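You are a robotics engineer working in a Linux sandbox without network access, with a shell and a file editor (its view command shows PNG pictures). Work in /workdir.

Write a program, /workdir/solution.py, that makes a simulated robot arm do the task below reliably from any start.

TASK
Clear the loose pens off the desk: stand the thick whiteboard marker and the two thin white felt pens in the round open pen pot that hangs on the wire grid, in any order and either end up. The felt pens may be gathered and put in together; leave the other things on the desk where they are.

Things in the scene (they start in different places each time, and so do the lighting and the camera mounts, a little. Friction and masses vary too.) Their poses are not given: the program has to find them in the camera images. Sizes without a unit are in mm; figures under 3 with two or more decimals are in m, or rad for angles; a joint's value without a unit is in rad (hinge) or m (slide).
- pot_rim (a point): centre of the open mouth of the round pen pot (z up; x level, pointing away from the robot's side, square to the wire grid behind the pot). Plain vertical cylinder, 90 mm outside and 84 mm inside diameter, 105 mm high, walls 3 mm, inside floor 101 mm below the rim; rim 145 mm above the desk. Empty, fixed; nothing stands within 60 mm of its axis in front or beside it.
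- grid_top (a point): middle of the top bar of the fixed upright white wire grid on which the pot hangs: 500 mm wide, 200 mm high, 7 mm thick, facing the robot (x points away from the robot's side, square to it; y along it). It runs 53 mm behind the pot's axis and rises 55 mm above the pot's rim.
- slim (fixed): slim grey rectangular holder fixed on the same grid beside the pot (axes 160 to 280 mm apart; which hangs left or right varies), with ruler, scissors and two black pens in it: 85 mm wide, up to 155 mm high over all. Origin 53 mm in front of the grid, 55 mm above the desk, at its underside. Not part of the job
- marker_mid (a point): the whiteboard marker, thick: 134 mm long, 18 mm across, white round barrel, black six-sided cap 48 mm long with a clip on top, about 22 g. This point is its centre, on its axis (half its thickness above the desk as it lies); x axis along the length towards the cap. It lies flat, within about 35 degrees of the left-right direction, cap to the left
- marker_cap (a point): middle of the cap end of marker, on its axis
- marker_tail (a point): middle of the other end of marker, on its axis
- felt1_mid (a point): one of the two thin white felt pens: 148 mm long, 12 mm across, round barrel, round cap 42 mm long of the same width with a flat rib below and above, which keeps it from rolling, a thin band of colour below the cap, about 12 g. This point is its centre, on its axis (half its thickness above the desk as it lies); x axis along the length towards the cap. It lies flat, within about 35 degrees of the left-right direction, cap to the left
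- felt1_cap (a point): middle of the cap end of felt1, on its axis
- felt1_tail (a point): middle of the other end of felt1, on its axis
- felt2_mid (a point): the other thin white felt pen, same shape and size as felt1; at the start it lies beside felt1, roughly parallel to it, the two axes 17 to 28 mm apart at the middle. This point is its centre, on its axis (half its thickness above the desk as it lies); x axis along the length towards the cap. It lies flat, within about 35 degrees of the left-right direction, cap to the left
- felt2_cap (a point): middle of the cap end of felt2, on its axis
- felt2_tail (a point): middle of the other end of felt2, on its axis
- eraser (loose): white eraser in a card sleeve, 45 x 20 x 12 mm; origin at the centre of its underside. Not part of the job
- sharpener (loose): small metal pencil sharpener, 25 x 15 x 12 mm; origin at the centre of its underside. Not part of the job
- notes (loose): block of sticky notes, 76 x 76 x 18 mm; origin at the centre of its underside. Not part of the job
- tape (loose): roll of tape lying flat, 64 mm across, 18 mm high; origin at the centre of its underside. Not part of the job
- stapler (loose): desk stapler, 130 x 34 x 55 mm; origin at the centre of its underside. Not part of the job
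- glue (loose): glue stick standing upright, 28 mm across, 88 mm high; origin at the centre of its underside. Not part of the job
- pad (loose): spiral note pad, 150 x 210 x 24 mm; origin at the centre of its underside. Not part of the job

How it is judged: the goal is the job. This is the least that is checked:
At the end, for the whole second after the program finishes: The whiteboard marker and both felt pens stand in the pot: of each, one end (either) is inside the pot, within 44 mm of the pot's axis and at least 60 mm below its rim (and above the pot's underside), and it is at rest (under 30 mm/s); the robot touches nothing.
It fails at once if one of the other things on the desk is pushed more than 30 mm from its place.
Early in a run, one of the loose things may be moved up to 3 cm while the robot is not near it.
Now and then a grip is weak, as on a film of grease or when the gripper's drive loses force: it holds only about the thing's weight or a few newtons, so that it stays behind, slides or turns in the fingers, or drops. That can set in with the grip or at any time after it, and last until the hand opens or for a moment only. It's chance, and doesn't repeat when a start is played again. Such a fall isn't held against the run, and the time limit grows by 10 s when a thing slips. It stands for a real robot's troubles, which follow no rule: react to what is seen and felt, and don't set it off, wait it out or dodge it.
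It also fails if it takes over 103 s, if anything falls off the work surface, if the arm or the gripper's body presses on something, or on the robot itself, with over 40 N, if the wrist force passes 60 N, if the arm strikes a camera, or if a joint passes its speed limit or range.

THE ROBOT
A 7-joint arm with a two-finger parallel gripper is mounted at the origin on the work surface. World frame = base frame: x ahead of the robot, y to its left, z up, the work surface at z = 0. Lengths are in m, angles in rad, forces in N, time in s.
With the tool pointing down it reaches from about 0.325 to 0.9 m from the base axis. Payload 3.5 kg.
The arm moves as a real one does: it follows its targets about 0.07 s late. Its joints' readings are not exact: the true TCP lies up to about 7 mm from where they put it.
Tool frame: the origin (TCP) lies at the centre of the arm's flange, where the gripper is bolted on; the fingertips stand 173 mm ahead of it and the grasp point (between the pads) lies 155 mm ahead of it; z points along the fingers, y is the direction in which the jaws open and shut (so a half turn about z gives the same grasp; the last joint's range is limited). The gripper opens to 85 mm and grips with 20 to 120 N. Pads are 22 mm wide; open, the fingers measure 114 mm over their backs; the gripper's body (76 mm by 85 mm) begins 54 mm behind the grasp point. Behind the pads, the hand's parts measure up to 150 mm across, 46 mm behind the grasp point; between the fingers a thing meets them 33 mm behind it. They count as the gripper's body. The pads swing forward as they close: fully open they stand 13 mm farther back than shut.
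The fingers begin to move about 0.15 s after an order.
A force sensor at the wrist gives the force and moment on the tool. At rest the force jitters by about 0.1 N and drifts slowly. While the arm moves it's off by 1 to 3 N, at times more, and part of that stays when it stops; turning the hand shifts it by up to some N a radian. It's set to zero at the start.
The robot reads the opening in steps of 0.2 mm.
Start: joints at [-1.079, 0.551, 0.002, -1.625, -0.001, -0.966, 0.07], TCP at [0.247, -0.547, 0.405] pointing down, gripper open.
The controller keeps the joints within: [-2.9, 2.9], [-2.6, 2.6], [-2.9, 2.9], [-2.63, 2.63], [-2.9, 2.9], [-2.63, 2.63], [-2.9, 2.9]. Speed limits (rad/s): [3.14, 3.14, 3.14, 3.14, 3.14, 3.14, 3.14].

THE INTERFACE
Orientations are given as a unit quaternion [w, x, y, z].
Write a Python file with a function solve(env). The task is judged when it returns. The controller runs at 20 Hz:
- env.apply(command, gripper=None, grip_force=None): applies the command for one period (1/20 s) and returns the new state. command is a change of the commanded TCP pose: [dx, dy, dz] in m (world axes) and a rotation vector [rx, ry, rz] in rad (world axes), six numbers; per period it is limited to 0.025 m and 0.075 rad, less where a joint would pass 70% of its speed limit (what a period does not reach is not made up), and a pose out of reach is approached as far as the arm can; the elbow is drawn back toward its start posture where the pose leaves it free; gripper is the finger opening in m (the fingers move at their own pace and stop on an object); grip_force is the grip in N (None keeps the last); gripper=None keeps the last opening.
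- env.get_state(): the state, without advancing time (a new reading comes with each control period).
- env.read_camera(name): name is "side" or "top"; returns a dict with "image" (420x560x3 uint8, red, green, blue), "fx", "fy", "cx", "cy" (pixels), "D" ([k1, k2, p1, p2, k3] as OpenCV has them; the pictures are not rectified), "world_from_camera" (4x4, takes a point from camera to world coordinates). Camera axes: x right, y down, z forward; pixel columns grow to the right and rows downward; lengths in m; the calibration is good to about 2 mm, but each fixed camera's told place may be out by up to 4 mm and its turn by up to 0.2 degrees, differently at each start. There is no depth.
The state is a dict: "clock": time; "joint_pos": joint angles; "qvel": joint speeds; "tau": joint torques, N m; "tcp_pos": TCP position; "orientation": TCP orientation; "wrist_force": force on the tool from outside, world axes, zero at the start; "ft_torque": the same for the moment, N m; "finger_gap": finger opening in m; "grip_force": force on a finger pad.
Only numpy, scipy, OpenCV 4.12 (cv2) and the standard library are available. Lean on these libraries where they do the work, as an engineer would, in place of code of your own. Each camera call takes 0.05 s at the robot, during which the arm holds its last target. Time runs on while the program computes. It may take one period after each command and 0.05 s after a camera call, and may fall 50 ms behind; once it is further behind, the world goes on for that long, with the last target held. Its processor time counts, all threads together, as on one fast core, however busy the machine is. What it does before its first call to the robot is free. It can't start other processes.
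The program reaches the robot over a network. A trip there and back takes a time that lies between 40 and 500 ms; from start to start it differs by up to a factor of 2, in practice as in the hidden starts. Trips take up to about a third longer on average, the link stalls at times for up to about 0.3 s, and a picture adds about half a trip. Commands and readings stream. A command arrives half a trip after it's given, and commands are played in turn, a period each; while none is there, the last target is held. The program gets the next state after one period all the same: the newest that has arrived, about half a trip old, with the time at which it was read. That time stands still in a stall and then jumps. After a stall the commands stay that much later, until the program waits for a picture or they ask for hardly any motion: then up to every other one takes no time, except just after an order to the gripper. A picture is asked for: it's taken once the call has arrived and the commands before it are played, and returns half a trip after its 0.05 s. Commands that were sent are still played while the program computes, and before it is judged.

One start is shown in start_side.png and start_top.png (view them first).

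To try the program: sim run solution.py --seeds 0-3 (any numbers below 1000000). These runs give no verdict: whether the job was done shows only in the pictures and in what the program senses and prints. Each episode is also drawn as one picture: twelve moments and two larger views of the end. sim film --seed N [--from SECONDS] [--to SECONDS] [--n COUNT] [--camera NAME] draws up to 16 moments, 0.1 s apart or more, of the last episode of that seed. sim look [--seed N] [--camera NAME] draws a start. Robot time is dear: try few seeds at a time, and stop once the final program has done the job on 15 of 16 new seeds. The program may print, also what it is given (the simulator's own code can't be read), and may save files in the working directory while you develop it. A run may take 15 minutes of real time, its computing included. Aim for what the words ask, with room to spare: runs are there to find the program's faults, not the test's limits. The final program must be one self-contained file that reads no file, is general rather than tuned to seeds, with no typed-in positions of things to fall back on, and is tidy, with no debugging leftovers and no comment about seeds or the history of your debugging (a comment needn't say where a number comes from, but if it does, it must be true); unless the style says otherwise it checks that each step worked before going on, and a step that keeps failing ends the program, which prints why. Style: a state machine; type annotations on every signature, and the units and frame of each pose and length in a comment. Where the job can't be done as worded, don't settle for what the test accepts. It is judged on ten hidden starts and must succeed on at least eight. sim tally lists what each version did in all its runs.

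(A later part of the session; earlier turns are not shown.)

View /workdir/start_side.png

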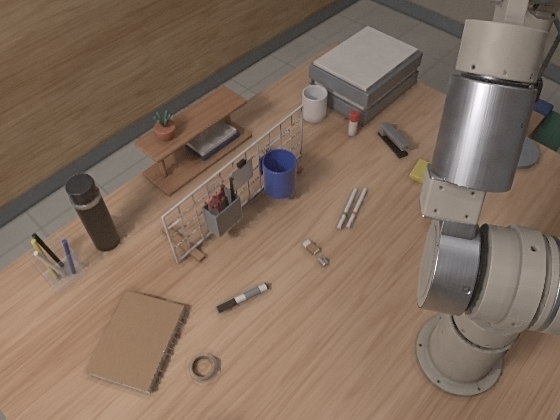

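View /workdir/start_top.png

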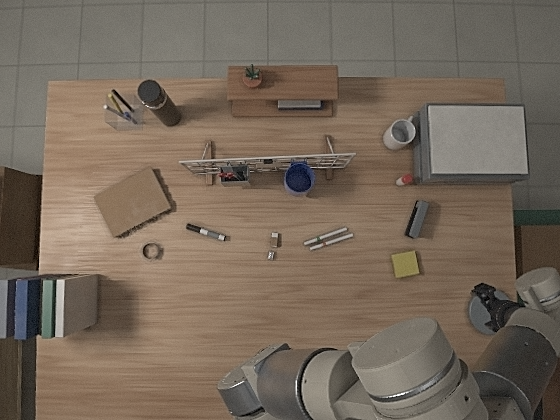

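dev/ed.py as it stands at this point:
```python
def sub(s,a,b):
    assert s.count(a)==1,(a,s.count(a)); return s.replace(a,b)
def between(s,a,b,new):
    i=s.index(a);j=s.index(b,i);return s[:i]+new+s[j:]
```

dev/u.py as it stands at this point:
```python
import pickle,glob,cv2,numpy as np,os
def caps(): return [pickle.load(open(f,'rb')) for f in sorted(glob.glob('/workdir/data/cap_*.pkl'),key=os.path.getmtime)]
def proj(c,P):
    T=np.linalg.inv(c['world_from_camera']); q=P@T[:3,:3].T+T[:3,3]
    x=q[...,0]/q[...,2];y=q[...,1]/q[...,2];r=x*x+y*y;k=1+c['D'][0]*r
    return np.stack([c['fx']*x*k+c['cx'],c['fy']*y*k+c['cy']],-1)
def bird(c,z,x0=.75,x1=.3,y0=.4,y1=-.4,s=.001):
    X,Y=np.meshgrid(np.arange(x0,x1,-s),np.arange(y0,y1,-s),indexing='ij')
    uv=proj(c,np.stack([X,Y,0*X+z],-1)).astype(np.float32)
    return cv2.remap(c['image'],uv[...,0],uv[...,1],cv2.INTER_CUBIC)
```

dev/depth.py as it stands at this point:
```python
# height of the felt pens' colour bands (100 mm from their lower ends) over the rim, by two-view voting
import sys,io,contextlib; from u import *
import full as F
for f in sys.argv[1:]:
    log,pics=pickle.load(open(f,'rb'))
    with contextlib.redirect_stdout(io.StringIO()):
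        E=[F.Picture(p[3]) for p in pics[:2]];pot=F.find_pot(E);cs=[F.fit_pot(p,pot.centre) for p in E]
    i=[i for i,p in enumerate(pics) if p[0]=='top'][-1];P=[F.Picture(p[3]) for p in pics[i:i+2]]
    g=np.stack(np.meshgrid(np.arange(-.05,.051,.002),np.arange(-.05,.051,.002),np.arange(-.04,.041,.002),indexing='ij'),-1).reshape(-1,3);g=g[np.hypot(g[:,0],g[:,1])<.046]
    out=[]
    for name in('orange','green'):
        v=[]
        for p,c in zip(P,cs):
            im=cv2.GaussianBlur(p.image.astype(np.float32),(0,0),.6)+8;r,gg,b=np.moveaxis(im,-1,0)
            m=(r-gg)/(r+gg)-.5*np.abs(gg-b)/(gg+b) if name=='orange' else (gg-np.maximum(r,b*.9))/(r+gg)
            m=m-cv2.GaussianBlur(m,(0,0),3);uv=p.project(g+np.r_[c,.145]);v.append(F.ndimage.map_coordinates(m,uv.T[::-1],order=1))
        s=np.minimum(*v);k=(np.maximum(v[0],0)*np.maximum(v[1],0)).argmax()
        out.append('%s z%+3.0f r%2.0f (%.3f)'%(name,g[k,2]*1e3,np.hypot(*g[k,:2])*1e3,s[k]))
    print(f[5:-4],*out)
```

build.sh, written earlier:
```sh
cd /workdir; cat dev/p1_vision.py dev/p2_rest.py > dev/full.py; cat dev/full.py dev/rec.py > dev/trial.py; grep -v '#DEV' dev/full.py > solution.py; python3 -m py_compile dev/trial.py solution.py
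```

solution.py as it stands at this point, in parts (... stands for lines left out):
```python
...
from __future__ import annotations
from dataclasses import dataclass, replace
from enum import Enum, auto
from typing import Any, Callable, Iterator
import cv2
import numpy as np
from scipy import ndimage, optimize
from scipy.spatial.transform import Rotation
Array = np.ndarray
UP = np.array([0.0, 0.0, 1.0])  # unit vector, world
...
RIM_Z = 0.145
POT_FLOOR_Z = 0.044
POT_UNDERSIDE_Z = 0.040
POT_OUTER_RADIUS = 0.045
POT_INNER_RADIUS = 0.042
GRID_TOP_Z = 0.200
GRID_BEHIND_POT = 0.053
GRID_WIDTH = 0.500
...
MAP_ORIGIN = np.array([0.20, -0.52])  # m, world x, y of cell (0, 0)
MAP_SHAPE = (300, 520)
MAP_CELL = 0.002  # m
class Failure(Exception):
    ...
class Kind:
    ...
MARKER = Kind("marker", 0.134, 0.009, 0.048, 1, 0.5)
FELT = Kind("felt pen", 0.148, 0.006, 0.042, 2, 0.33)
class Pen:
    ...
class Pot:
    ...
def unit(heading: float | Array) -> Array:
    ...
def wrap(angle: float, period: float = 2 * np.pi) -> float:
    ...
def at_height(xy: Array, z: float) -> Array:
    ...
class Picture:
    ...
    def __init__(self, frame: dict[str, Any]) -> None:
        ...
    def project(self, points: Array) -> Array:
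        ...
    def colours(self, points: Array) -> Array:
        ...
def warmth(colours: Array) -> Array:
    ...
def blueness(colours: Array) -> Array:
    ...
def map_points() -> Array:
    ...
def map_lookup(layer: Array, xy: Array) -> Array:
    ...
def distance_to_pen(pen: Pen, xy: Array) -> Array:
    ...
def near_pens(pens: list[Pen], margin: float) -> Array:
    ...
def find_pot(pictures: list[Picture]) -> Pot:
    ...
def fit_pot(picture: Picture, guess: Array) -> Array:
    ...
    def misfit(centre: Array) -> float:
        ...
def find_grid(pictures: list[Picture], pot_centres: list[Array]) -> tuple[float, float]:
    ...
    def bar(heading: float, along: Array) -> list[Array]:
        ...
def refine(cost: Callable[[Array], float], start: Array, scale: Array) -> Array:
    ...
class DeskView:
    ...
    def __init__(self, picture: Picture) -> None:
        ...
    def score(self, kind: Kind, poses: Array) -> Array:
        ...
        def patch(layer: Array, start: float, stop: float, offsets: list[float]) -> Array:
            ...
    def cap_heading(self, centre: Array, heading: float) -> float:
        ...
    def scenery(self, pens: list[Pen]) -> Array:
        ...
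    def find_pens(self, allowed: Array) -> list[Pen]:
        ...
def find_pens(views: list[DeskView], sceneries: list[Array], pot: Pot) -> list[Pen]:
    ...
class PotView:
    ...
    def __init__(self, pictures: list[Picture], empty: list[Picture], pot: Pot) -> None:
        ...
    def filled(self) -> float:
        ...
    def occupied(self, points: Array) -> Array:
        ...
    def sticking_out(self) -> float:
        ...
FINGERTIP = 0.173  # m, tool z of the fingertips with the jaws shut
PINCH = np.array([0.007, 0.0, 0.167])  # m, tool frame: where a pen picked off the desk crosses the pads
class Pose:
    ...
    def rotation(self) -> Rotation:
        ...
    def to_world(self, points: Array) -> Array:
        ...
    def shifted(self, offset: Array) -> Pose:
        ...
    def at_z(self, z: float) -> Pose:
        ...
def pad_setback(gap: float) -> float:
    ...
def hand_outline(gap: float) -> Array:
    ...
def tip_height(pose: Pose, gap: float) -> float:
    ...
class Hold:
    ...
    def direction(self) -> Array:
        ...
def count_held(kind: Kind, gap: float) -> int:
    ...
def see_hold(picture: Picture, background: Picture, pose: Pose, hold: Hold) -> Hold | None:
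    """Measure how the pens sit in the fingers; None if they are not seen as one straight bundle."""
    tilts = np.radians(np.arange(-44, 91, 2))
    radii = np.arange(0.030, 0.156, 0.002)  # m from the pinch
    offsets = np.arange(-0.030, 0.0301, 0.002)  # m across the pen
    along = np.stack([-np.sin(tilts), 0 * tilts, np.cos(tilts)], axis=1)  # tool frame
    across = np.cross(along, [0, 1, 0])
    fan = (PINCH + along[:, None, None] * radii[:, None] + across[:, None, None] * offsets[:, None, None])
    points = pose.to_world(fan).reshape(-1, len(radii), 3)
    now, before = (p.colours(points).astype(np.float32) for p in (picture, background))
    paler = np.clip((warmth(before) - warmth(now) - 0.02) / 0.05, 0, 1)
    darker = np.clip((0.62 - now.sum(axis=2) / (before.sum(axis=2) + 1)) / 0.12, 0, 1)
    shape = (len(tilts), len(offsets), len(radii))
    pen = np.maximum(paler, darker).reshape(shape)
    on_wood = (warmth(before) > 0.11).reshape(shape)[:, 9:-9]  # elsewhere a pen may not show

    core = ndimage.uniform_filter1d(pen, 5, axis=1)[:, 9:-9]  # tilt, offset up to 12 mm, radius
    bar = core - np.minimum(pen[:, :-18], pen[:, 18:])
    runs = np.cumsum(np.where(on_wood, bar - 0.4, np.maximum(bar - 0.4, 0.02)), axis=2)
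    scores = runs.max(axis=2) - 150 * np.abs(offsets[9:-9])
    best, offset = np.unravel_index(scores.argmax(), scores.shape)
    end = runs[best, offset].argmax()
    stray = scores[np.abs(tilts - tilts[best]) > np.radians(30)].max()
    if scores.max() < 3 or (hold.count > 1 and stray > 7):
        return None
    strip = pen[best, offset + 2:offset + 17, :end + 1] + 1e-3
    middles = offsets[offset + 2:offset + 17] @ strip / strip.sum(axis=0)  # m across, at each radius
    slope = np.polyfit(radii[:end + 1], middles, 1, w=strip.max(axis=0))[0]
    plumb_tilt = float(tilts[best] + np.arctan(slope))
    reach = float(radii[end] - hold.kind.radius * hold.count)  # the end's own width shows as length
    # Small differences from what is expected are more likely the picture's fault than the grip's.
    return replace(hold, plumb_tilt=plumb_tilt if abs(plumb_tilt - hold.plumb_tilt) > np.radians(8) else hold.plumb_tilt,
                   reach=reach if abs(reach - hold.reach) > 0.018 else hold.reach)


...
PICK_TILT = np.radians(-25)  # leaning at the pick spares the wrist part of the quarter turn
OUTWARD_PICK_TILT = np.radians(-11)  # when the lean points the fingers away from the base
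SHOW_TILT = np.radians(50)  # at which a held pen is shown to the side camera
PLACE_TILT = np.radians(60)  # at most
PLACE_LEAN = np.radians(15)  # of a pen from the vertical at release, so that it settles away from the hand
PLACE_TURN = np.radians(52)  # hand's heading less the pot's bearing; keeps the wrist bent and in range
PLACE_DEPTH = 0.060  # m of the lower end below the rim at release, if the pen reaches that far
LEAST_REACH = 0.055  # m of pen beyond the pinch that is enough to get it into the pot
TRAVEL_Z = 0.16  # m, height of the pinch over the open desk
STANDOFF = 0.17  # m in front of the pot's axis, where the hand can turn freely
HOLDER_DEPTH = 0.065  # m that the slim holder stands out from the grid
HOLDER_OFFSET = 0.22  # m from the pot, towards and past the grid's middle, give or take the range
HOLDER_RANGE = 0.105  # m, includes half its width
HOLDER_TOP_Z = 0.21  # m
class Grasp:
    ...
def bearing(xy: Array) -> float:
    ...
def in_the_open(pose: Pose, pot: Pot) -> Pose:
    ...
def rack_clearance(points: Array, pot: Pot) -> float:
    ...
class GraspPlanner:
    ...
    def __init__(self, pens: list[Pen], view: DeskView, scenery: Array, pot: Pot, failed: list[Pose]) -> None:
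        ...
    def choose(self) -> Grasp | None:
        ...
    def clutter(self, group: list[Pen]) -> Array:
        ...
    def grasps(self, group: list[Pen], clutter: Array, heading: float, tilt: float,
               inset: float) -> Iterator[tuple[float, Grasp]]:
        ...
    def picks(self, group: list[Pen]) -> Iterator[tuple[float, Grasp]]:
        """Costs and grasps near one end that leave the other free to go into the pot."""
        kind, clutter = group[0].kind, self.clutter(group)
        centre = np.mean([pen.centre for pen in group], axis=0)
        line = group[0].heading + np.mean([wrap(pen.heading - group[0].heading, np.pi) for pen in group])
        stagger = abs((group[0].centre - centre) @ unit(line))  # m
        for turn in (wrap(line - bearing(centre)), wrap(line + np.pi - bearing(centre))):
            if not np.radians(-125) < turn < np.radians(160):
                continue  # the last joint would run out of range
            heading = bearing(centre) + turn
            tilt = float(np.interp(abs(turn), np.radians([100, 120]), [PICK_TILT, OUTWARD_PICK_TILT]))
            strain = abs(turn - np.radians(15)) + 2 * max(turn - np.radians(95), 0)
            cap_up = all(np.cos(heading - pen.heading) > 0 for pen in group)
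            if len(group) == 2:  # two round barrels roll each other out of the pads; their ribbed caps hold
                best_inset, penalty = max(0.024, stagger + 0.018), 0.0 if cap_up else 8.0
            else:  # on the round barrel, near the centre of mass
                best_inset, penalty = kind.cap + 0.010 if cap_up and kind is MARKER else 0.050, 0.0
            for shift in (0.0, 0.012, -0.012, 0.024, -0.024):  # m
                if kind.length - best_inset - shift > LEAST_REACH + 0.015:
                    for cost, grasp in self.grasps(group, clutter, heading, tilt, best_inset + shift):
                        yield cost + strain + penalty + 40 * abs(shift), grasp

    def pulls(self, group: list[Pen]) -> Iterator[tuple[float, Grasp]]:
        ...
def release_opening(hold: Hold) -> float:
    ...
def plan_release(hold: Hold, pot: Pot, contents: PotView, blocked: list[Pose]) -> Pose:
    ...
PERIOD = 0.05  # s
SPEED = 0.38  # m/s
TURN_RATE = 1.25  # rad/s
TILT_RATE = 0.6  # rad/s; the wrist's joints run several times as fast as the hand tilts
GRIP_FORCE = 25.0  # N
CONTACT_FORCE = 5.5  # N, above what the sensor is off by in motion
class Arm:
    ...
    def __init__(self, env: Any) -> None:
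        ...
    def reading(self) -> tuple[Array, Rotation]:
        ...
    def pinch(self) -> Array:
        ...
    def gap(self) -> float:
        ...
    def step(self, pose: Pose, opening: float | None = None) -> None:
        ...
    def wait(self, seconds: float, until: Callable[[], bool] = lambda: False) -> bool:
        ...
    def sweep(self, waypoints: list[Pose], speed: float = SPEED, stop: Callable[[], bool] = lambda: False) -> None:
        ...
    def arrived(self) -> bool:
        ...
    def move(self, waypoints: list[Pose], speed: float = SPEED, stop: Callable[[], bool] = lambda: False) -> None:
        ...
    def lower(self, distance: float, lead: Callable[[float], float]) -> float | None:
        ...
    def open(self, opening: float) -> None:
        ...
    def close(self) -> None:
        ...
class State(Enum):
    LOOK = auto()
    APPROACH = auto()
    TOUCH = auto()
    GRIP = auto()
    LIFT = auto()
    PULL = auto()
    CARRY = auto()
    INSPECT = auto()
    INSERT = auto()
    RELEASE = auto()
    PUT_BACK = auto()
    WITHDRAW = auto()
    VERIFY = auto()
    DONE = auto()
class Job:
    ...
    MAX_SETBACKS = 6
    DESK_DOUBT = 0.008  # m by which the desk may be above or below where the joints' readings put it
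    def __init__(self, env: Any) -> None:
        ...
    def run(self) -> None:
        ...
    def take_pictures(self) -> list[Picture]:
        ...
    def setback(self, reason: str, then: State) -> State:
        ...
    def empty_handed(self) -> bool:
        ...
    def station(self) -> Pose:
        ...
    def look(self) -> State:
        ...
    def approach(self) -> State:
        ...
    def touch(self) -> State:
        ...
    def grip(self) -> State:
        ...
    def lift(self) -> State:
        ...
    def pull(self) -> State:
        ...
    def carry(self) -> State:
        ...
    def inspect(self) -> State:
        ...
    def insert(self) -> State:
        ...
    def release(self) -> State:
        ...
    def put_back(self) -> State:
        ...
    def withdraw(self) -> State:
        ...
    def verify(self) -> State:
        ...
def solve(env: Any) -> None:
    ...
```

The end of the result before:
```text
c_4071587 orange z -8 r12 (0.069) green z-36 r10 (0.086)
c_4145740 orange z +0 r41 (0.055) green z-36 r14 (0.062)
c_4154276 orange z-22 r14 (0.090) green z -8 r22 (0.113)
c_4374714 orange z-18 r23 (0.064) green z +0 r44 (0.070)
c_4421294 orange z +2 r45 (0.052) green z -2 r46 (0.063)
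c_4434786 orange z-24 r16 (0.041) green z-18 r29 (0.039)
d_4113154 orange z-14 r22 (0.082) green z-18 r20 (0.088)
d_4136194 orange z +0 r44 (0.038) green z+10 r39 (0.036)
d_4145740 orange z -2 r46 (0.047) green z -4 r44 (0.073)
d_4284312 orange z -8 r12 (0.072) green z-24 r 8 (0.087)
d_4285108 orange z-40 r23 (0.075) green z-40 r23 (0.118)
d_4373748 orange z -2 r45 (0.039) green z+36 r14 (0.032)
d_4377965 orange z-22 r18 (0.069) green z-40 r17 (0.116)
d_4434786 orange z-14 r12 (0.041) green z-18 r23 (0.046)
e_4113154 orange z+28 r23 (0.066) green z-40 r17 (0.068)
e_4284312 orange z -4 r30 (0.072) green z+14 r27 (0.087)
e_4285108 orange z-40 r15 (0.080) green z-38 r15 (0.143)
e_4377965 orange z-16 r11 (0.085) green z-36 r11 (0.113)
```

```bash
cd /workdir; python3 - <<'E'
import sys; sys.path.insert(0,'dev')
from ed import *
s=open('dev/p2_rest.py').read()
s=between(s,"            if len(group) == 2:  # two round","            for shift in",'''            penalty = 0.0 if cap_up else 8.0  # a cap at the bottom of the pot is a ledge for later pens to catch on
            if len(group) == 2:  # two round barrels roll each other out of the pads; their ribbed caps hold
                best_inset = max(0.024, stagger + 0.018)
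            else:  # on the round barrel, near the centre of mass
                best_inset = kind.cap + 0.010
''')
s=sub(s,"reach=reach if abs(reach - hold.reach) > 0.018 else hold.reach)","reach=hold.reach if -0.015 < reach - hold.reach < 0.024 else reach)")
s=sub(s,"if kind.length - best_inset - shift > LEAST_REACH + 0.015:","if kind.length - best_inset - shift > LEAST_REACH + 0.008:")
open('dev/p2_rest.py','w').write(s)
E
sh dev/build.sh; cat > dev/depth.py <<'E'
import sys,io,contextlib; from u import *
import full as F
for f in sys.argv[1:]:
    log,pics=pickle.load(open(f,'rb'))
    with contextlib.redirect_stdout(io.StringIO()):
        E=[F.Picture(p[3]) for p in pics[:2]];pot=F.find_pot(E);cs=[F.fit_pot(p,pot.centre) for p in E]
    i=[i for i,p in enumerate(pics) if p[0]=='top'][-1];P=[F.Picture(p[3]) for p in pics[i:i+2]];v=F.PotView(P,E,pot)
    g=np.stack(np.meshgrid(np.arange(-.08,.081,.002),np.arange(-.08,.081,.002),np.arange(0,.1,.002),indexing='ij'),-1)
    o=np.min([F.ndimage.map_coordinates(cv2.GaussianBlur(ch,(0,0),1),np.moveaxis(p.project(g+np.r_[c,.145]),-1,0)[::-1],order=1) for p,c,ch in zip(P,cs,v.changed)],0)>.5
    r=np.hypot(g[...,0],g[...,1])
    top=lambda m:(g[...,2][m].max()*1e3 if m.any() else -1)
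    print(f[5:-4],'top %3.0f outer top %3.0f maxr %3.0f'%(top(o),top(o&(r>.042)),r[o].max()*1e3 if o.any() else 0))
E
python3 dev/depth.py data/[cde]_*.pkl data/a_4161889.pkl data/b_{4434786,4038119,4065128}.pkl; cat >> dev/fake.py <<'E'
    for cap in C:
        with contextlib.redirect_stdout(io.StringIO()):
            P=[F.Picture(cap[n][0]) for n in('top','side')];pot=F.find_pot(P);pens=F.find_pens([F.DeskView(p) for p in P],[np.zeros(F.MAP_SHAPE,bool)]*2,pot)
            r=[cycle(cap,[F.Pen(F.MARKER,np.array([x,y]),np.radians(h),1)]) for x,y,h in((.44,-.16,125),(.48,-.25,125),(.45,-.22,95))]
        print('Z',pot.centre.round(2),*[' '.join(map(str,x[1:8]))+' |' for x in r])
E
OMP_NUM_THREADS=1 python3 dev/fake.py | sort
```

```text
c_4071587 top  76 outer top  76 maxr  47
c_4145740 top  40 outer top  26 maxr  44
c_4154276 top  82 outer top  64 maxr  48
c_4374714 top  80 outer top  32 maxr  47
c_4421294 top  68 outer top  68 maxr  54
c_4434786 top  52 outer top  -1 maxr  37
d_4113154 top  60 outer top  60 maxr  50
d_4136194 top  50 outer top  50 maxr  59
d_4145740 top  64 outer top  26 maxr  44
d_4284312 top  76 outer top  76 maxr  54
d_4285108 top  80 outer top  80 maxr  56
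d_4373748 top  46 outer top  26 maxr  47
d_4377965 top  72 outer top  40 maxr  51
d_4434786 top  54 outer top  36 maxr  48
e_4113154 top  64 outer top  34 maxr  48
e_4284312 top  76 outer top  76 maxr  55
e_4285108 top  78 outer top  78 maxr  51
e_4377965 top  64 outer top  34 maxr  49
a_4161889 top  98 outer top  98 maxr  59
b_4434786 top  82 outer top  38 maxr  48
b_4038119 top  76 outer top  76 maxr  50
b_4065128 top  70 outer top  70 maxr  48
Z [ 0.62 -0.1 ] 125 v 1.61 approach lim 0.28 4 | 125 v 1.21 carry lim 0.28 7 | 95 v 1.27 carry lim 0.28 7 |
Z [ 0.62 -0.12] 125 v 1.61 approach lim 0.28 7 | 125 v 1.19 carry lim 0.28 7 | 95 v 1.25 carry lim 0.28 7 |
Z [ 0.62 -0.17] 125 v 1.61 approach lim 0.28 4 | 125 v 1.06 carry lim 0.34 7 | 95 v 1.11 carry lim 0.34 7 |
Z [ 0.63 -0.06] 125 v 1.61 approach lim 0.28 7 | 125 v 1.24 carry lim 0.28 7 | 95 v 1.29 carry lim 0.28 7 |
Z [ 0.63 -0.1 ] 125 v 1.61 approach lim 0.28 4 | 125 v 1.2 carry lim 0.3 7 | 95 v 1.26 carry lim 0.3 7 |
Z [ 0.64 -0.09] 125 v 1.61 approach lim 0.28 4 | 125 v 1.14 carry lim 0.35 7 | 95 v 1.12 carry lim 0.35 7 |
Z [ 0.64 -0.11] 125 v 1.61 approach lim 0.28 4 | 125 v 1.16 carry lim 0.32 7 | 95 v 1.22 carry lim 0.32 7 |
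Z [0.62 0.16] 125 v 1.61 approach lim 0.23 7 | 125 v 1.44 carry lim 0.23 7 | 95 v 1.47 carry lim 0.23 7 |
Z [0.63 0.1 ] 125 v 1.61 approach lim 0.25 7 | 125 v 1.57 carry lim 0.25 7 | 95 v 1.45 carry lim 0.25 7 |
Z [0.63 0.14] 125 v 1.6 approach lim 0.23 7 | 125 v 1.47 carry lim 0.23 7 | 95 v 1.54 carry lim 0.23 7 |
Z [0.64 0.11] 125 v 1.61 approach lim 0.27 7 | 125 v 1.56 carry lim 0.27 7 | 95 v 1.38 carry lim 0.27 7 |
Z [0.65 0.14] 125 v 1.61 approach lim 0.26 7 | 125 v 1.44 carry lim 0.27 7 | 95 v 1.47 carry lim 0.27 7 |
[ 0.33 -0.15] 108 [ 0.32 -0.13] 108 v 3.54 approach lim 0.06 4 approach t 21.3 False
[ 0.35 -0.05] 142 [ 0.35 -0.04] 142 v 3.88 approach lim 0.03 4 approach t 21.8 False
[ 0.38 -0.11] 113 [ 0.37 -0.1 ] 113 v 2.52 approach lim 0.15 4 approach t 21.1 False
[ 0.4  -0.01] 157 [0.37 0.  ] 157 v 3.75 approach lim 0.06 4 approach t 22.7 False
[ 0.55 -0.07] 73 None False
[ 0.57 -0.25] -82 None False
[ 0.58 -0.07] 102 None False
[ 0.58 -0.11] -88 None False
[ 0.59 -0.17] 118 None False
[0.3  0.29] -156 [0.29 0.29] 204 v 4.15 approach lim 0.0 4 approach t 23.6 False
[0.35 0.07] 117 [0.34 0.08] 117 v 3.57 carry lim 0.0 4 approach t 25.5 True
[0.35 0.25] 165 [0.34 0.25] 165 v 2.71 approach lim 0.08 4 approach t 22.3 False
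[0.43 0.06] 147 [0.41 0.07] 147 v 2.75 approach lim 0.17 4 approach t 22.1 False
[0.55 0.14] -102 None False
[0.57 0.03] 63 None False
[0.58 0.02] 76 None False
[0.59 0.19] 34 None False
[0.6  0.19] 48 None False
```

```bash
cd /workdir; python3 - <<'E'
import sys; sys.path.insert(0,'dev')
from ed import *
s=open('dev/p2_rest.py').read()
s=sub(s,"""            if not np.radians(-125) < turn < np.radians(160):
                continue  # the last joint would run out of range
""","""            if not np.radians(-125) < turn < most_turn:
                continue
""")
s=sub(s,"""        for turn in (wrap(line -""","""        # Turned farther from the pen's bearing, the last joint runs out of range, or near the base the elbow.
        most_turn = np.interp(np.linalg.norm(centre), [0.38, 0.45], np.radians([95, 160]))
        for turn in (wrap(line -""")
open('dev/p2_rest.py','w').write(s)
s=open('dev/fake.py').read()
s=s[:s.index("    for cap in C:")]+'''    for x,y in((.42,-.16),(.44,-.14),(.44,-.24),(.5,-.16),(.42,.16),(.5,.27)):
      for h in (55,110,125):
        with contextlib.redirect_stdout(io.StringIO()):
            c=np.array([x,y]);a=np.radians(h);o=.012*F.unit(a+np.pi/2)
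            r=[cycle(C[8],[F.Pen(F.MARKER,c,a,1)]),cycle(C[8],[F.Pen(F.FELT,c+o,a,1),F.Pen(F.FELT,c-o,a,1)])]
        print('Z',x,y,h,*[' '.join(map(str,x[1:8]))+' |' if x else None for x in r])
'''
open('dev/fake.py','w').write(s)
E
sh dev/build.sh; OMP_NUM_THREADS=1 python3 dev/fake.py | sort
```

```bash
cd /workdir; cat solution.py; awk 'length>125' solution.py | wc -l
```

```text
Z 0.42 -0.16 110 110 v 1.52 approach lim 0.23 7 | 110 v 1.77 approach lim 0.22 4 |
Z 0.42 -0.16 125 125 v 1.87 approach lim 0.23 7 | 125 v 2.43 approach lim 0.17 4 |
Z 0.42 -0.16 55 55 v 1.59 carry lim 0.3 7 | 55 v 1.39 carry lim 0.41 4 |
Z 0.42 0.16 110 110 v 1.5 carry lim 0.29 7 | 110 v 1.32 carry lim 0.31 4 |
Z 0.42 0.16 125 125 v 1.8 carry lim 0.26 4 | 125 v 1.3 carry lim 0.23 4 |
Z 0.42 0.16 55 55 v 1.6 carry lim 0.3 7 | 55 v 1.39 carry lim 0.41 4 |
Z 0.44 -0.14 110 110 v 1.41 carry lim 0.23 7 | 110 v 1.52 approach lim 0.25 7 |
Z 0.44 -0.14 125 125 v 1.66 approach lim 0.23 7 | 125 v 2.12 approach lim 0.2 4 |
Z 0.44 -0.14 55 55 v 1.59 carry lim 0.3 7 | 55 v 1.39 carry lim 0.41 4 |
Z 0.44 -0.24 110 110 v 1.41 carry lim 0.23 7 | 110 v 1.35 approach lim 0.25 7 |
Z 0.44 -0.24 125 125 v 1.47 carry lim 0.23 7 | 125 v 1.7 approach lim 0.25 7 |
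Z 0.44 -0.24 55 55 v 1.59 carry lim 0.3 7 | 55 v 1.39 carry lim 0.41 4 |
Z 0.5 -0.16 110 110 v 1.44 carry lim 0.23 7 | 110 v 1.4 carry lim 0.25 7 |
Z 0.5 -0.16 125 125 v 1.55 carry lim 0.23 7 | 125 v 1.56 carry lim 0.25 7 |
Z 0.5 -0.16 55 55 v 1.66 carry lim 0.25 7 | -125 v 1.51 carry lim 0.37 4 |
Z 0.5 0.27 110 110 v 1.5 carry lim 0.29 7 | 110 v 1.32 carry lim 0.36 4 |
Z 0.5 0.27 125 125 v 1.48 carry lim 0.28 7 | 125 v 1.31 carry lim 0.33 4 |
Z 0.5 0.27 55 55 v 1.6 carry lim 0.3 7 | 55 v 1.39 carry lim 0.41 4 |
[ 0.55 -0.07] 73 None False
[ 0.57 -0.25] -82 None False
[ 0.58 -0.07] 102 None False
[ 0.58 -0.11] -88 None False
[ 0.59 -0.17] 118 None False
[0.35 0.25] 165 [0.34 0.25] 165 v 2.71 approach lim 0.08 4 approach t 22.3 False
[0.43 0.06] 147 [0.41 0.07] 147 v 2.75 approach lim 0.17 4 approach t 22.1 False
[0.55 0.14] -102 None False
[0.57 0.03] 63 None False
[0.58 0.02] 76 None False
[0.59 0.19] 34 None False
[0.6  0.19] 48 None False
```

```text
"""Stand the whiteboard marker and the two felt pens in the pen pot.

Lengths are in m, angles in rad, forces in N and times in s. Points are in the world frame
(x ahead, y left, z up, desk at z = 0) unless a comment names the tool frame (origin at the flange,
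z along the fingers, y across the jaws). A heading is an angle about world z, from world x.
"""
from __future__ import annotations

from dataclasses import dataclass, replace
from enum import Enum, auto
from typing import Any, Callable, Iterator

import cv2
import numpy as np
from scipy import ndimage, optimize
from scipy.spatial.transform import Rotation

Array = np.ndarray
UP = np.array([0.0, 0.0, 1.0])  # unit vector, world

# Pot and grid: m, heights above the desk.
RIM_Z = 0.145
POT_FLOOR_Z = 0.044
POT_UNDERSIDE_Z = 0.040
POT_OUTER_RADIUS = 0.045
POT_INNER_RADIUS = 0.042
GRID_TOP_Z = 0.200
GRID_BEHIND_POT = 0.053
GRID_WIDTH = 0.500

# The part of the desk that is searched, as a map with rows along x and columns along y.
MAP_ORIGIN = np.array([0.20, -0.52])  # m, world x, y of cell (0, 0)
MAP_SHAPE = (300, 520)
MAP_CELL = 0.002  # m


class Failure(Exception):
    """A step has failed for good; the message says why."""


@dataclass(frozen=True)
class Kind:
    name: str
    length: float  # m
    radius: float  # m
    cap: float  # m, length of the cap
    count: int
    least_score: float  # of a match in a picture that counts as this kind of pen


MARKER = Kind("marker", 0.134, 0.009, 0.048, 1, 0.5)
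FELT = Kind("felt pen", 0.148, 0.006, 0.042, 2, 0.33)


@dataclass(frozen=True)
class Pen:
    """A pen lying on the desk."""
    kind: Kind
    centre: Array  # m, world x, y
    heading: float  # rad, world, along the pen towards its cap
    score: float  # how well it matches the picture, at most 1


@dataclass(frozen=True)
class Pot:
    centre: Array  # m, world x, y of the axis
    heading: float  # rad, world, square to the grid and away from the robot
    grid_middle: float  # m along the grid, from the pot's axis to the left, of the grid's middle


def unit(heading: float | Array) -> Array:
    """World x, y of the level unit vector(s) with this heading (rad)."""
    return np.stack([np.cos(heading), np.sin(heading)], axis=-1)


def wrap(angle: float, period: float = 2 * np.pi) -> float:
    """The angle (rad) brought within half a period of zero."""
    return (angle + period / 2) % period - period / 2


def at_height(xy: Array, z: float) -> Array:
    """World points (m) from their x, y and a common height."""
    return np.concatenate([xy, np.full(xy.shape[:-1] + (1,), z)], axis=-1)


# ---------------------------------------------------------------- vision

class Picture:
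    """One camera picture with its calibration."""

    def __init__(self, frame: dict[str, Any]) -> None:
        self.image = frame["image"]
        self.frame = frame
        self.camera_from_world = np.linalg.inv(frame["world_from_camera"])  # 4x4, m

    def project(self, points: Array) -> Array:
        """Pixel column, row of world points (m). Written out, as cv2.projectPoints is too slow for maps."""
        local = points @ self.camera_from_world[:3, :3].T + self.camera_from_world[:3, 3]
        x, y = local[..., 0] / local[..., 2], local[..., 1] / local[..., 2]
        k1, k2, p1, p2, k3 = self.frame["D"]
        r2 = x * x + y * y
        radial = 1 + r2 * (k1 + r2 * (k2 + r2 * k3))
        column = self.frame["fx"] * (x * radial + 2 * p1 * x * y + p2 * (r2 + 2 * x * x)) + self.frame["cx"]
        row = self.frame["fy"] * (y * radial + 2 * p2 * x * y + p1 * (r2 + 2 * y * y)) + self.frame["cy"]
        return np.stack([column, row], axis=-1).astype(np.float32)

    def colours(self, points: Array) -> Array:
        """Colours seen towards a 2-D array of world points (m)."""
        return cv2.remap(self.image, self.project(points), None, cv2.INTER_CUBIC, borderMode=cv2.BORDER_REPLICATE)


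def warmth(colours: Array) -> Array:
    """How much redder than blue: clearly positive for wood in light or shade, near 0 for white and grey."""
    red, blue = colours[..., 0].astype(np.float32), colours[..., 2].astype(np.float32)
    return (red - blue) / (red + blue + 1)


def blueness(colours: Array) -> Array:
    """1 for the blue of the pot, 0 for wood, white and grey."""
    return np.clip(-warmth(colours) / 0.07, 0, 1)


def map_points() -> Array:
    """World x, y (m) of every cell of the desk map."""
    return MAP_ORIGIN + MAP_CELL * np.moveaxis(np.indices(MAP_SHAPE), 0, -1)


def map_lookup(layer: Array, xy: Array) -> Array:
    """Values of a desk map layer at world x, y (m)."""
    cells = np.moveaxis((xy - MAP_ORIGIN) / MAP_CELL, -1, 0)
    return ndimage.map_coordinates(layer, cells, order=1, mode="nearest")


def distance_to_pen(pen: Pen, xy: Array) -> Array:
    """Distance (m) from world x, y to the pen's axis."""
    axis = unit(pen.heading)
    along = np.clip((xy - pen.centre) @ axis, -pen.kind.length / 2, pen.kind.length / 2)
    return np.linalg.norm(xy - pen.centre - along[..., None] * axis, axis=-1)


def near_pens(pens: list[Pen], margin: float) -> Array:
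    """The cells of the desk map within the margin (m) of any of the pens."""
    near = np.zeros(MAP_SHAPE, bool)
    for pen in pens:
        near |= distance_to_pen(pen, map_points()) < pen.kind.radius + margin
    return near


def find_pot(pictures: list[Picture]) -> Pot:
    """Find the blue that both cameras see in one place, fit the pot's outline to it, then find the grid."""
    cells = map_points()
    halfway = at_height(cells, (RIM_Z + POT_UNDERSIDE_Z) / 2)
    agreed = np.prod([blueness(picture.colours(halfway)) for picture in pictures], axis=0)
    filled = ndimage.uniform_filter(agreed, round(2 * POT_OUTER_RADIUS / MAP_CELL), mode="constant")
    if filled.max() < 0.25:
        raise Failure("the pot is not to be seen")
    guess = cells[np.unravel_index(filled.argmax(), MAP_SHAPE)]
    centres = [fit_pot(picture, guess) for picture in pictures]
    if np.linalg.norm(centres[0] - centres[1]) > 0.03:
        raise Failure("the two cameras disagree about the pot")
    return Pot(np.mean(centres, axis=0), *find_grid(pictures, centres))


def fit_pot(picture: Picture, guess: Array) -> Array:
    """World x, y (m) of the pot's axis at which its outline best parts it from the wood in this picture."""
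    ring = POT_OUTER_RADIUS * unit(np.linspace(0, 2 * np.pi, 48, endpoint=False))  # m, about the axis
    wood = cv2.GaussianBlur(np.clip(warmth(picture.image) / 0.16, 0, 1), (0, 0), 1.0)
    to_grid = np.diff(picture.project(at_height(np.array([guess, guess + [0.01, 0]]), RIM_Z)), axis=0)[0]
    to_grid /= np.linalg.norm(to_grid)  # world x as a unit vector in the picture

    def misfit(centre: Array) -> float:
        rims = picture.project(np.vstack([at_height(centre + ring, z) for z in (RIM_Z, POT_UNDERSIDE_Z)]))
        outline = cv2.convexHull(rims)[:, 0]
        edges = np.roll(outline, -1, axis=0) - outline
        lengths = np.linalg.norm(edges, axis=1)
        outward = np.stack([edges[:, 1], -edges[:, 0]], axis=1) / lengths[:, None]
        inner, outer = (ndimage.map_coordinates(wood, (outline + edges / 2 + pixels * outward).T[::-1], order=1)
                        for pixels in (-2.5, 2.5))
        free = outward @ to_grid < 0.6  # the bracket hides the outline towards the grid
        return float(np.average(inner - outer, weights=lengths * free))

    starts = guess + 0.005 * (np.indices((7, 7)).reshape(2, -1).T - 3)
    return refine(misfit, min(starts, key=misfit), np.array([0.003, 0.003]))


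def find_grid(pictures: list[Picture], pot_centres: list[Array]) -> tuple[float, float]:
    """The grid's heading (rad) and middle (m left of the pot) from its top bar; pot x, y (m) as each camera has it."""
    behind = GRID_BEHIND_POT + np.arange(-0.016, 0.0161, 0.002)[:, None]  # m from the pot's axis

    def bar(heading: float, along: Array) -> list[Array]:
        """Per picture, how much a thin bright line stands out, by place along the grid (m) and across it."""
        strip = behind * unit(heading) + along[:, None, None] * unit(heading + np.pi / 2)
        lights = [picture.colours(at_height(centre + strip, GRID_TOP_Z))[..., 2].astype(float)
                  for picture, centre in zip(pictures, pot_centres)]
        return [light[:, 3:-3] - (light[:, :-6] + light[:, 6:]) / 2 for light in lights]

    headings = np.radians(np.arange(-30, 30.1, 0.5))
    contrast = [sum(np.median(ridge, axis=0).max() for ridge in bar(heading, np.linspace(-0.11, 0.11, 45)))
                for heading in headings]
    heading = float(headings[ndimage.gaussian_filter1d(contrast, 2).argmax()])
    step = 0.005  # m
    along = np.arange(-GRID_WIDTH, GRID_WIDTH, step)
    present = np.min([np.clip(ridge.max(axis=1) / 20, 0, 1) for ridge in bar(heading, along)], axis=0)
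    middle = float(along[ndimage.uniform_filter1d(present, round(GRID_WIDTH / step), mode="constant").argmax()])
    return heading, middle


def refine(cost: Callable[[Array], float], start: Array, scale: Array) -> Array:
    """Local minimum of the cost near start; scale gives the first step in each variable."""
    simplex = np.vstack([np.zeros(len(start)), np.eye(len(start))])
    best = optimize.minimize(lambda v: cost(start + v * scale), simplex[0], method="Nelder-Mead",
                             options={"initial_simplex": simplex, "xatol": 0.05, "fatol": 1.0, "maxfev": 120})
    return start + best.x * scale


class DeskView:
    """One picture redrawn as a map of the desk, with layers (0 to 1) that tell pens from wood."""

    def __init__(self, picture: Picture) -> None:
        colours = picture.colours(at_height(map_points(), 0.008))
        warm = warmth(colours)
        blue = np.ascontiguousarray(colours[..., 2])
        light = blue / (cv2.medianBlur(blue, 41).astype(np.float32) + 1)  # relative to the surroundings
        self.plain = np.clip((0.85 - warm / np.median(warm)) / 0.6, 0, 1) * np.clip((warm + 0.11) / 0.07, 0, 1)
        self.white = self.plain * np.clip((light - 0.9) / 0.3, 0, 1)
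        self.grey = self.plain - 0.7 * self.white
        self.dark = np.clip((0.9 - light) / 0.3, 0, 1)

    def score(self, kind: Kind, poses: Array) -> Array:
        """How well a pen fits at each pose (rows of world x, y in m and heading in rad)."""
        axis, side = unit(poses[:, 2]), unit(poses[:, 2] + np.pi / 2)

        def patch(layer: Array, start: float, stop: float, offsets: list[float]) -> Array:
            """Mean of the layer from start to stop along the pen, at the offsets across it (m, from its centre)."""
            along = np.linspace(start, stop, 2 + int((stop - start) / 0.008))
            xy = (poses[:, None, None, :2] + along[:, None, None] * axis[:, None, None]
                  + np.array(offsets)[:, None] * side[:, None, None])
            return map_lookup(layer, xy).mean(axis=(1, 2))

        end, body, flank = kind.length / 2, [-kind.radius / 2, kind.radius / 2], kind.radius + 0.004
        if kind is MARKER:
            neck = end - kind.cap
            parts = [patch(self.dark, neck + 0.003, end - 0.003, body), patch(self.white, neck - 0.018, neck - 0.003, body),
                     patch(self.grey, -end + 0.024, neck - 0.026, body), patch(self.plain, -end + 0.003, -end + 0.018, body)]
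        else:
            stops = np.linspace(-end + 0.002, end - 0.002, 5)
            parts = [patch(self.white, a, b, body) for a, b in zip(stops, stops[1:])]
        ends = patch(self.plain, end + 0.003, end + 0.009, [0.0]) + patch(self.plain, -end - 0.009, -end - 0.003, [0.0])
        flanks = [patch(self.plain if kind is MARKER else self.white, -end, end, [offset]) for offset in (-flank, flank)]
        crowd = np.maximum(patch(self.plain, -end, end, [-0.05, -0.04, -0.03]), patch(self.plain, -end, end, [0.03, 0.04, 0.05]))
        return ((np.mean(parts, axis=0) + np.min(parts, axis=0)) / 2 - 0.4 * ends - np.maximum(crowd - 0.35, 0)
                - 0.8 * np.min(flanks, axis=0) - 0.15 * np.max(flanks, axis=0))

    def cap_heading(self, centre: Array, heading: float) -> float:
        """The heading (rad) of a felt pen's cap: the way to its band of colour, from its centre (m, world)."""
        band = FELT.length / 2 - FELT.cap + np.linspace(-0.012, 0.002, 8)[:, None]  # m from the centre
        ahead, behind = (map_lookup(self.white, centre + sign * band * unit(heading)).min() for sign in (1, -1))
        return heading if ahead < behind else heading + np.pi

    def scenery(self, pens: list[Pen]) -> Array:
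        """The cells that show neither wood nor one of these pens."""
        return (self.plain > 0.5) & ~near_pens(pens, 0.015)

    def find_pens(self, allowed: Array) -> list[Pen]:
        """The pens whose centres lie in the allowed cells of the map."""
        thin = ndimage.uniform_filter(self.plain, 31) < 0.55
        ridge = ndimage.gaussian_filter(self.plain, 1.5)
        seeds = allowed & thin & (ridge > 0.45) & (ridge >= ndimage.maximum_filter(ridge, 3) - 0.05)
        seeds &= np.indices(MAP_SHAPE).sum(axis=0) % 3 == 0
        xy = map_points()[seeds]
        headings = np.radians(np.arange(0, 180, 5))
        probes = xy[:, None, None] + np.linspace(-0.045, 0.045, 6)[:, None] * unit(headings)[:, None]
        support = map_lookup(np.maximum(self.plain, self.dark), probes).mean(axis=2)
        best = np.argsort(-support, axis=1)[:, :2]
        poses = np.column_stack([np.repeat(xy, 2, axis=0), headings[best.ravel()]])
        poses = poses[np.take_along_axis(support, best, axis=1).ravel() > 0.55]

        trials = {MARKER: np.vstack([poses, poses + [0, 0, np.pi]]), FELT: poses}
        scores = {kind: self.score(kind, trials[kind]) for kind in trials}
        pens: list[Pen] = []
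        while len(poses) and scores:  # best match first, so that no pen is taken for two
            kind = max(scores, key=lambda k: scores[k].max())
            pose = refine(lambda p: -self.score(kind, p[None])[0], trials[kind][scores[kind].argmax()],
                          np.array([0.002, 0.002, 0.04]))
            heading = pose[2] if kind is MARKER else self.cap_heading(pose[:2], pose[2])
            pen = Pen(kind, pose[:2], float(heading), float(self.score(kind, pose[None])[0]))
            is_new = all(distance_to_pen(other, pen.centre) > other.kind.radius or abs(np.sin(other.heading - pen.heading)) > 0.3
                         for other in pens)
            found = is_new and pen.score > kind.least_score
            if found:
                pens.append(pen)
                for other in scores:
                    scores[other][distance_to_pen(pen, trials[other][:, :2]) < kind.radius + 0.003] = -1
            if not found or sum(other.kind is kind for other in pens) == kind.count:
                del scores[kind]
        return pens


def find_pens(views: list[DeskView], sceneries: list[Array], pot: Pot) -> list[Pen]:
    """The pens on the desk in front of the grid that both cameras see, or that one sees beyond doubt."""
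< truncated lines 301-683 >
...:
            if until():
                return True
            self.step(self.pose)
        return until()

    def sweep(self, waypoints: list[Pose], speed: float = SPEED, stop: Callable[[], bool] = lambda: False) -> None:
        """Stream a path through the waypoints with rounded corners; brakes early once stop is true."""
        knots = np.array([[*pose.pinch, pose.heading, pose.tilt] for pose in [self.pose, *waypoints]])
        legs = np.diff(knots, axis=0)
        durations = np.max([np.linalg.norm(legs[:, :3], axis=1) / speed, np.abs(legs[:, 3]) / TURN_RATE,
                            np.abs(legs[:, 4]) / TILT_RATE], axis=0)
        times = np.concatenate([[0], np.cumsum(durations + 1e-6)])
        weights = np.hanning(11)[1:-1]  # smoothing over the last nine periods
        recent = np.tile(knots[0], (len(weights), 1))
        now, end = 0.0, times[-1]
        while now < end + (len(weights) - 1) * PERIOD:
            now += PERIOD
            if stop():
                end = min(end, now)
            recent = np.vstack([recent[1:], [np.interp(min(now, end), times, column) for column in knots.T]])
            smooth = weights @ recent / weights.sum()
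            self.step(Pose(smooth[:3], smooth[3], smooth[4]))

    def arrived(self) -> bool:
        """Whether the reading has caught up with the command."""
        tcp, rotation = self.reading()
        return bool(np.linalg.norm(tcp - self.tcp) < 0.003 and (rotation * self.rotation.inv()).magnitude() < 0.01)

    def move(self, waypoints: list[Pose], speed: float = SPEED, stop: Callable[[], bool] = lambda: False) -> None:
        """Sweep, wait for the arm, and make up what the controller has cut from the commands."""
        self.sweep(waypoints, speed, stop)
        for _ in range(3):
            if self.wait(1.2, self.arrived):
                return
            goal = self.pose.rotation()
            tcp, rotation = self.reading()
            shift, turn = (self.tcp - tcp), (goal * rotation.inv()).as_rotvec()
            steps = 4 + int(max(np.linalg.norm(shift) / 0.005, np.linalg.norm(turn) / 0.02))
            for _ in range(steps):
                self.state = self.env.apply(np.concatenate([shift, turn]) / steps)
        raise Failure("the arm does not reach its pose")

    def lower(self, distance: float, lead: Callable[[float], float]) -> float | None:
        """Creep straight down by at most this far (m); the distance at which something was met, or None.

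        The command is never more than lead(distance covered) ahead of the latest reading, which
        bounds the overshoot whatever the link's delay.
        """
        self.wait(0.2)
        start, rest = self.pose, np.array(self.state["wrist_force"])
        sent, covered, deadline = 0.0, 0.0, self.state["clock"] + 12.0
        while covered < distance - 0.003:
            if self.state["clock"] > deadline:
                raise Failure("the arm is stuck")
            sent = min(distance, sent + lead(covered) / 6, max(sent + 0.00005, covered + lead(covered)))
            self.step(start.shifted(-sent * UP))
            covered = float(start.pinch[2] - self.pinch()[2])
            force = self.state["wrist_force"] - rest
            if force[2] > CONTACT_FORCE or np.linalg.norm(force) > 2 * CONTACT_FORCE:
                self.step(start.shifted((0.001 - covered) * UP))
                return covered
        return None

    def open(self, opening: float) -> None:
        """Open the jaws to this width (m)."""
        self.step(self.pose, opening)
        if not self.wait(2.5, lambda: self.gap() > opening - 0.003):
            raise Failure("the gripper does not open")

    def close(self) -> None:
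        """Close the jaws until they grip or meet."""
        self.step(self.pose, 0.0)
        self.wait(2.5, lambda: self.state["grip_force"] > GRIP_FORCE / 2 or self.gap() < 0.002)
        self.wait(0.25)


# ---------------------------------------------------------------- the job

class State(Enum):
    LOOK = auto()
    APPROACH = auto()
    TOUCH = auto()
    GRIP = auto()
    LIFT = auto()
    PULL = auto()
    CARRY = auto()
    INSPECT = auto()
    INSERT = auto()
    RELEASE = auto()
    PUT_BACK = auto()
    WITHDRAW = auto()
    VERIFY = auto()
    DONE = auto()


class Job:
    """The state machine: each state's method checks its result and returns the next state."""

    MAX_SETBACKS = 6
    DESK_DOUBT = 0.008  # m by which the desk may be above or below where the joints' readings put it

    def __init__(self, env: Any) -> None:
        self.env = env
        self.arm = Arm(env)
        self.home = self.arm.pose  # out of both cameras' way
        self.empty = self.pictures = self.take_pictures()
        self.pot = find_pot(self.empty)
        self.contents = PotView(self.pictures, self.empty, self.pot)
        self.sceneries: list[Array] = []  # per camera: desk map of the other things, from the first look
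        self.placed = {MARKER: 0, FELT: 0}
        self.setbacks = 0
        self.failed_grasps: list[Pose] = []
        self.blocked_releases: list[Pose] = []
        self.grasp: Grasp
        self.hold: Hold

    def run(self) -> None:
        handlers: dict[State, Callable[[], State]] = {
            State.LOOK: self.look, State.APPROACH: self.approach, State.TOUCH: self.touch, State.GRIP: self.grip,
            State.LIFT: self.lift, State.PULL: self.pull, State.CARRY: self.carry, State.INSPECT: self.inspect,
            State.INSERT: self.insert, State.RELEASE: self.release, State.PUT_BACK: self.put_back,
            State.WITHDRAW: self.withdraw, State.VERIFY: self.verify}
        state = State.LOOK
        while state is not State.DONE:
            state = handlers[state]()

    def take_pictures(self) -> list[Picture]:
        return [Picture(self.env.read_camera(name)) for name in ("top", "side")]

    def setback(self, reason: str, then: State) -> State:
        """Report a step that did not work and go on with another state, unless there have been too many."""
        self.setbacks += 1
        print(f"{self.arm.state['clock']:.1f} s: {reason}")
        if self.setbacks > self.MAX_SETBACKS:
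            raise Failure(f"too many setbacks, the last: {reason}")
        return then

    def empty_handed(self) -> bool:
        return count_held(self.hold.kind, self.arm.gap()) == 0 and self.arm.gap() < self.hold.kind.radius

    def station(self) -> Pose:
        """In front of the pot, where the side camera sees a held pen against the bare desk."""
        xy = self.pot.centre - STANDOFF * unit(self.pot.heading)
        return Pose(at_height(xy, 0.13 + self.grasp.hold.reach), bearing(self.pot.centre) + PLACE_TURN, SHOW_TILT)

    def look(self) -> State:
        views = [DeskView(picture) for picture in self.pictures]
        pens = find_pens(views, self.sceneries or [np.zeros(MAP_SHAPE, bool) for _ in views], self.pot)
        if not self.sceneries:
            if len(pens) < MARKER.count + FELT.count:
                self.arm.wait(0.5)
                self.pictures = self.take_pictures()
                return self.setback("not all three pens are to be seen on the desk", State.LOOK)
            self.sceneries = [view.scenery(pens) for view in views]
        self.contents = PotView(self.pictures, self.empty, self.pot)
        if not pens:
            return State.VERIFY
        grasp = GraspPlanner(pens, views[0], self.sceneries[0], self.pot, self.failed_grasps).choose()
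        if grasp is None:
            raise Failure(f"the {pens[0].kind.name} lies where the hand has no room")
        self.grasp, self.hold = grasp, grasp.hold
        return State.APPROACH

    def approach(self) -> State:
        pose, opening = self.grasp.pose, self.grasp.opening
        above = pose.at_z(TRAVEL_Z)
        clear = pose.shifted((2 * MARKER.radius + self.DESK_DOUBT - tip_height(pose, opening)) * UP)
        self.arm.step(self.arm.pose, opening)
        self.arm.sweep([in_the_open(above, self.pot), above, pose.at_z(0.065)])
        self.arm.move([clear], speed=0.1)
        return State.TOUCH

    def touch(self) -> State:
        """Find the desk with the open fingertips, then rise by what they gain in closing."""
        start, opening = self.arm.pose, self.grasp.opening
        height = tip_height(start, opening)
        met = self.arm.lower(height + self.DESK_DOUBT + 0.005,
                             lambda covered: 0.0033 if covered < height - self.DESK_DOUBT else 0.0023)
        if met is None or height - met > self.DESK_DOUBT:
            self.failed_grasps.append(self.grasp.pose)
            return self.setback("the fingers did not meet the desk where it should be", State.WITHDRAW)
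        # The shut pads just brush the desk: a pair of pens held any higher tends to stay behind.
        rise = pad_setback(opening) * np.cos(start.tilt) - 0.0004
        self.arm.move([start.shifted((rise - met) * UP)])
        return State.GRIP

    def grip(self) -> State:
        self.arm.close()
        count = count_held(self.hold.kind, self.arm.gap())
        if count == 0:
            self.failed_grasps.append(self.grasp.pose)
            self.arm.open(self.grasp.opening)
            return self.setback(f"the jaws did not close on the {self.hold.kind.name}", State.WITHDRAW)
        if self.arm.state["grip_force"] < GRIP_FORCE / 2:
            self.arm.open(self.grasp.opening)
            return self.setback("the grip is weak", State.GRIP)
        self.hold = replace(self.hold, count=count)
        return State.LIFT

    def lift(self) -> State:
        """Raise the pens a little, and see by the opening whether they come along."""
        gap, low = self.arm.gap(), self.arm.pose
        self.arm.move([low.shifted(0.02 * UP)], speed=0.1)
        if self.empty_handed():
            return self.setback(f"the {self.hold.kind.name} stayed behind", State.WITHDRAW)
        if count_held(self.hold.kind, self.arm.gap()) == 2 and self.arm.gap() < gap - 0.001:
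            self.arm.move([low.shifted(0.006 * UP)], speed=0.05)
            self.arm.open(self.grasp.opening)
            return self.setback("one felt pen is riding up on the other", State.WITHDRAW)
        return State.CARRY if self.grasp.pull is None else State.PULL

    def pull(self) -> State:
        """Move a pen that lies too near the rack into the open, low enough to pass under the pot."""
        moved = self.arm.pose.shifted(at_height(self.grasp.pull, 0.0))
        self.arm.move([moved], speed=0.15)
        self.arm.lower(0.017, lambda covered: 0.0033)
        self.arm.open(self.grasp.opening)
        return self.setback(f"the {self.hold.kind.name} lay too near the rack and had to be moved", State.WITHDRAW)

    def carry(self) -> State:
        """Swing round with the hand upright, then tilt it to bring the pens' free end down."""
        above, station = self.arm.pose.at_z(TRAVEL_Z), self.station()
        self.arm.move([above, in_the_open(above, self.pot), replace(station, tilt=0.0), station], stop=self.empty_handed)
        return State.INSPECT

    def inspect(self) -> State:
        if self.empty_handed():
            return self.setback(f"the {self.hold.kind.name} slipped out of the fingers", State.WITHDRAW)
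        count = count_held(self.hold.kind, self.arm.gap())
        picture = Picture(self.env.read_camera("side"))
        hold = see_hold(picture, self.pictures[1], self.arm.pose, replace(self.hold, count=max(count, 1)))
        if hold is None or hold.reach < LEAST_REACH:
            return self.setback(f"the {self.hold.kind.name} sits badly in the fingers", State.PUT_BACK)
        self.hold = hold
        return State.INSERT

    def insert(self) -> State:
        """Go over the pot and lower the pens into it."""
        goal = plan_release(self.hold, self.pot, self.contents, self.blocked_releases)
        depth = RIM_Z - goal.to_world(PINCH + self.hold.reach * self.hold.direction())[2]  # m, of the free end
        stroke = depth + 0.065  # m; starts above any pen that stands in the pot
        over = goal.shifted(stroke * UP)
        self.arm.move([replace(self.station(), tilt=goal.tilt).at_z(over.pinch[2]), over], stop=self.empty_handed)
        if self.empty_handed():
            return self.setback(f"the {self.hold.kind.name} fell on the way to the pot", State.WITHDRAW)
        met = self.arm.lower(stroke, lambda covered: 0.015)
        if met is not None and depth - (stroke - met) < 0.025 and not self.empty_handed():
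            self.blocked_releases.append(goal)
            self.arm.move([over], speed=0.2)
            self.arm.move([replace(self.station(), tilt=goal.tilt).at_z(over.pinch[2]), self.station()])
            return self.setback(f"the {self.hold.kind.name} met something at the pot's mouth", State.INSPECT)
        return State.RELEASE

    def release(self) -> State:
        self.placed[self.hold.kind] += count_held(self.hold.kind, self.arm.gap())
        self.blocked_releases.clear()
        self.arm.open(release_opening(self.hold))
        self.arm.wait(0.3)
        self.arm.sweep([self.arm.pose.shifted(self.arm.rotation.apply([0, 0, -0.05]) + 0.02 * UP)], speed=0.15)
        return State.WITHDRAW

    def put_back(self) -> State:
        """Lay the pens down where they came from, to be picked afresh."""
        pose = self.grasp.pose
        above = pose.at_z(TRAVEL_Z)
        self.arm.move([replace(self.station(), tilt=0.0), in_the_open(above, self.pot), above])
        self.arm.lower(TRAVEL_Z - 0.025, lambda covered: 0.015)
        self.arm.open(self.grasp.opening)
        return State.WITHDRAW

    def withdraw(self) -> State:
        """Get out of the cameras' way and take fresh pictures."""
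        pose = self.arm.pose
        near_rack = in_the_open(pose, self.pot).pinch[:2] @ unit(self.pot.heading) < pose.pinch[:2] @ unit(self.pot.heading) - 0.05
        raised = pose.at_z(max(pose.pinch[2], self.home.pinch[2] if near_rack else TRAVEL_Z))
        heading = np.clip(pose.heading, self.home.heading - 1.0, self.home.heading + np.pi / 2)
        self.arm.move([raised, in_the_open(raised, self.pot), replace(self.home, heading=heading)])
        self.pictures = self.take_pictures()
        return State.LOOK

    def verify(self) -> State:
        """No pen is left in sight on the desk: check that they are all in the pot."""
        for kind, placed in self.placed.items():
            if placed < kind.count:
                raise Failure(f"a {kind.name} is neither seen on the desk nor known to be in the pot")
        if self.contents.filled() < 0.07:
            raise Failure("the pens are not to be seen in the pot")
        if self.contents.sticking_out() > 0.4:
            raise Failure("a pen sticks out too far to be standing in the pot")
        print("The marker and both felt pens are in the pot.")
        return State.DONE


def solve(env: Any) -> None:
    try:
        Job(env).run()
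    except Failure as failure:
        print(f"Stopped: {failure}.")
3
```

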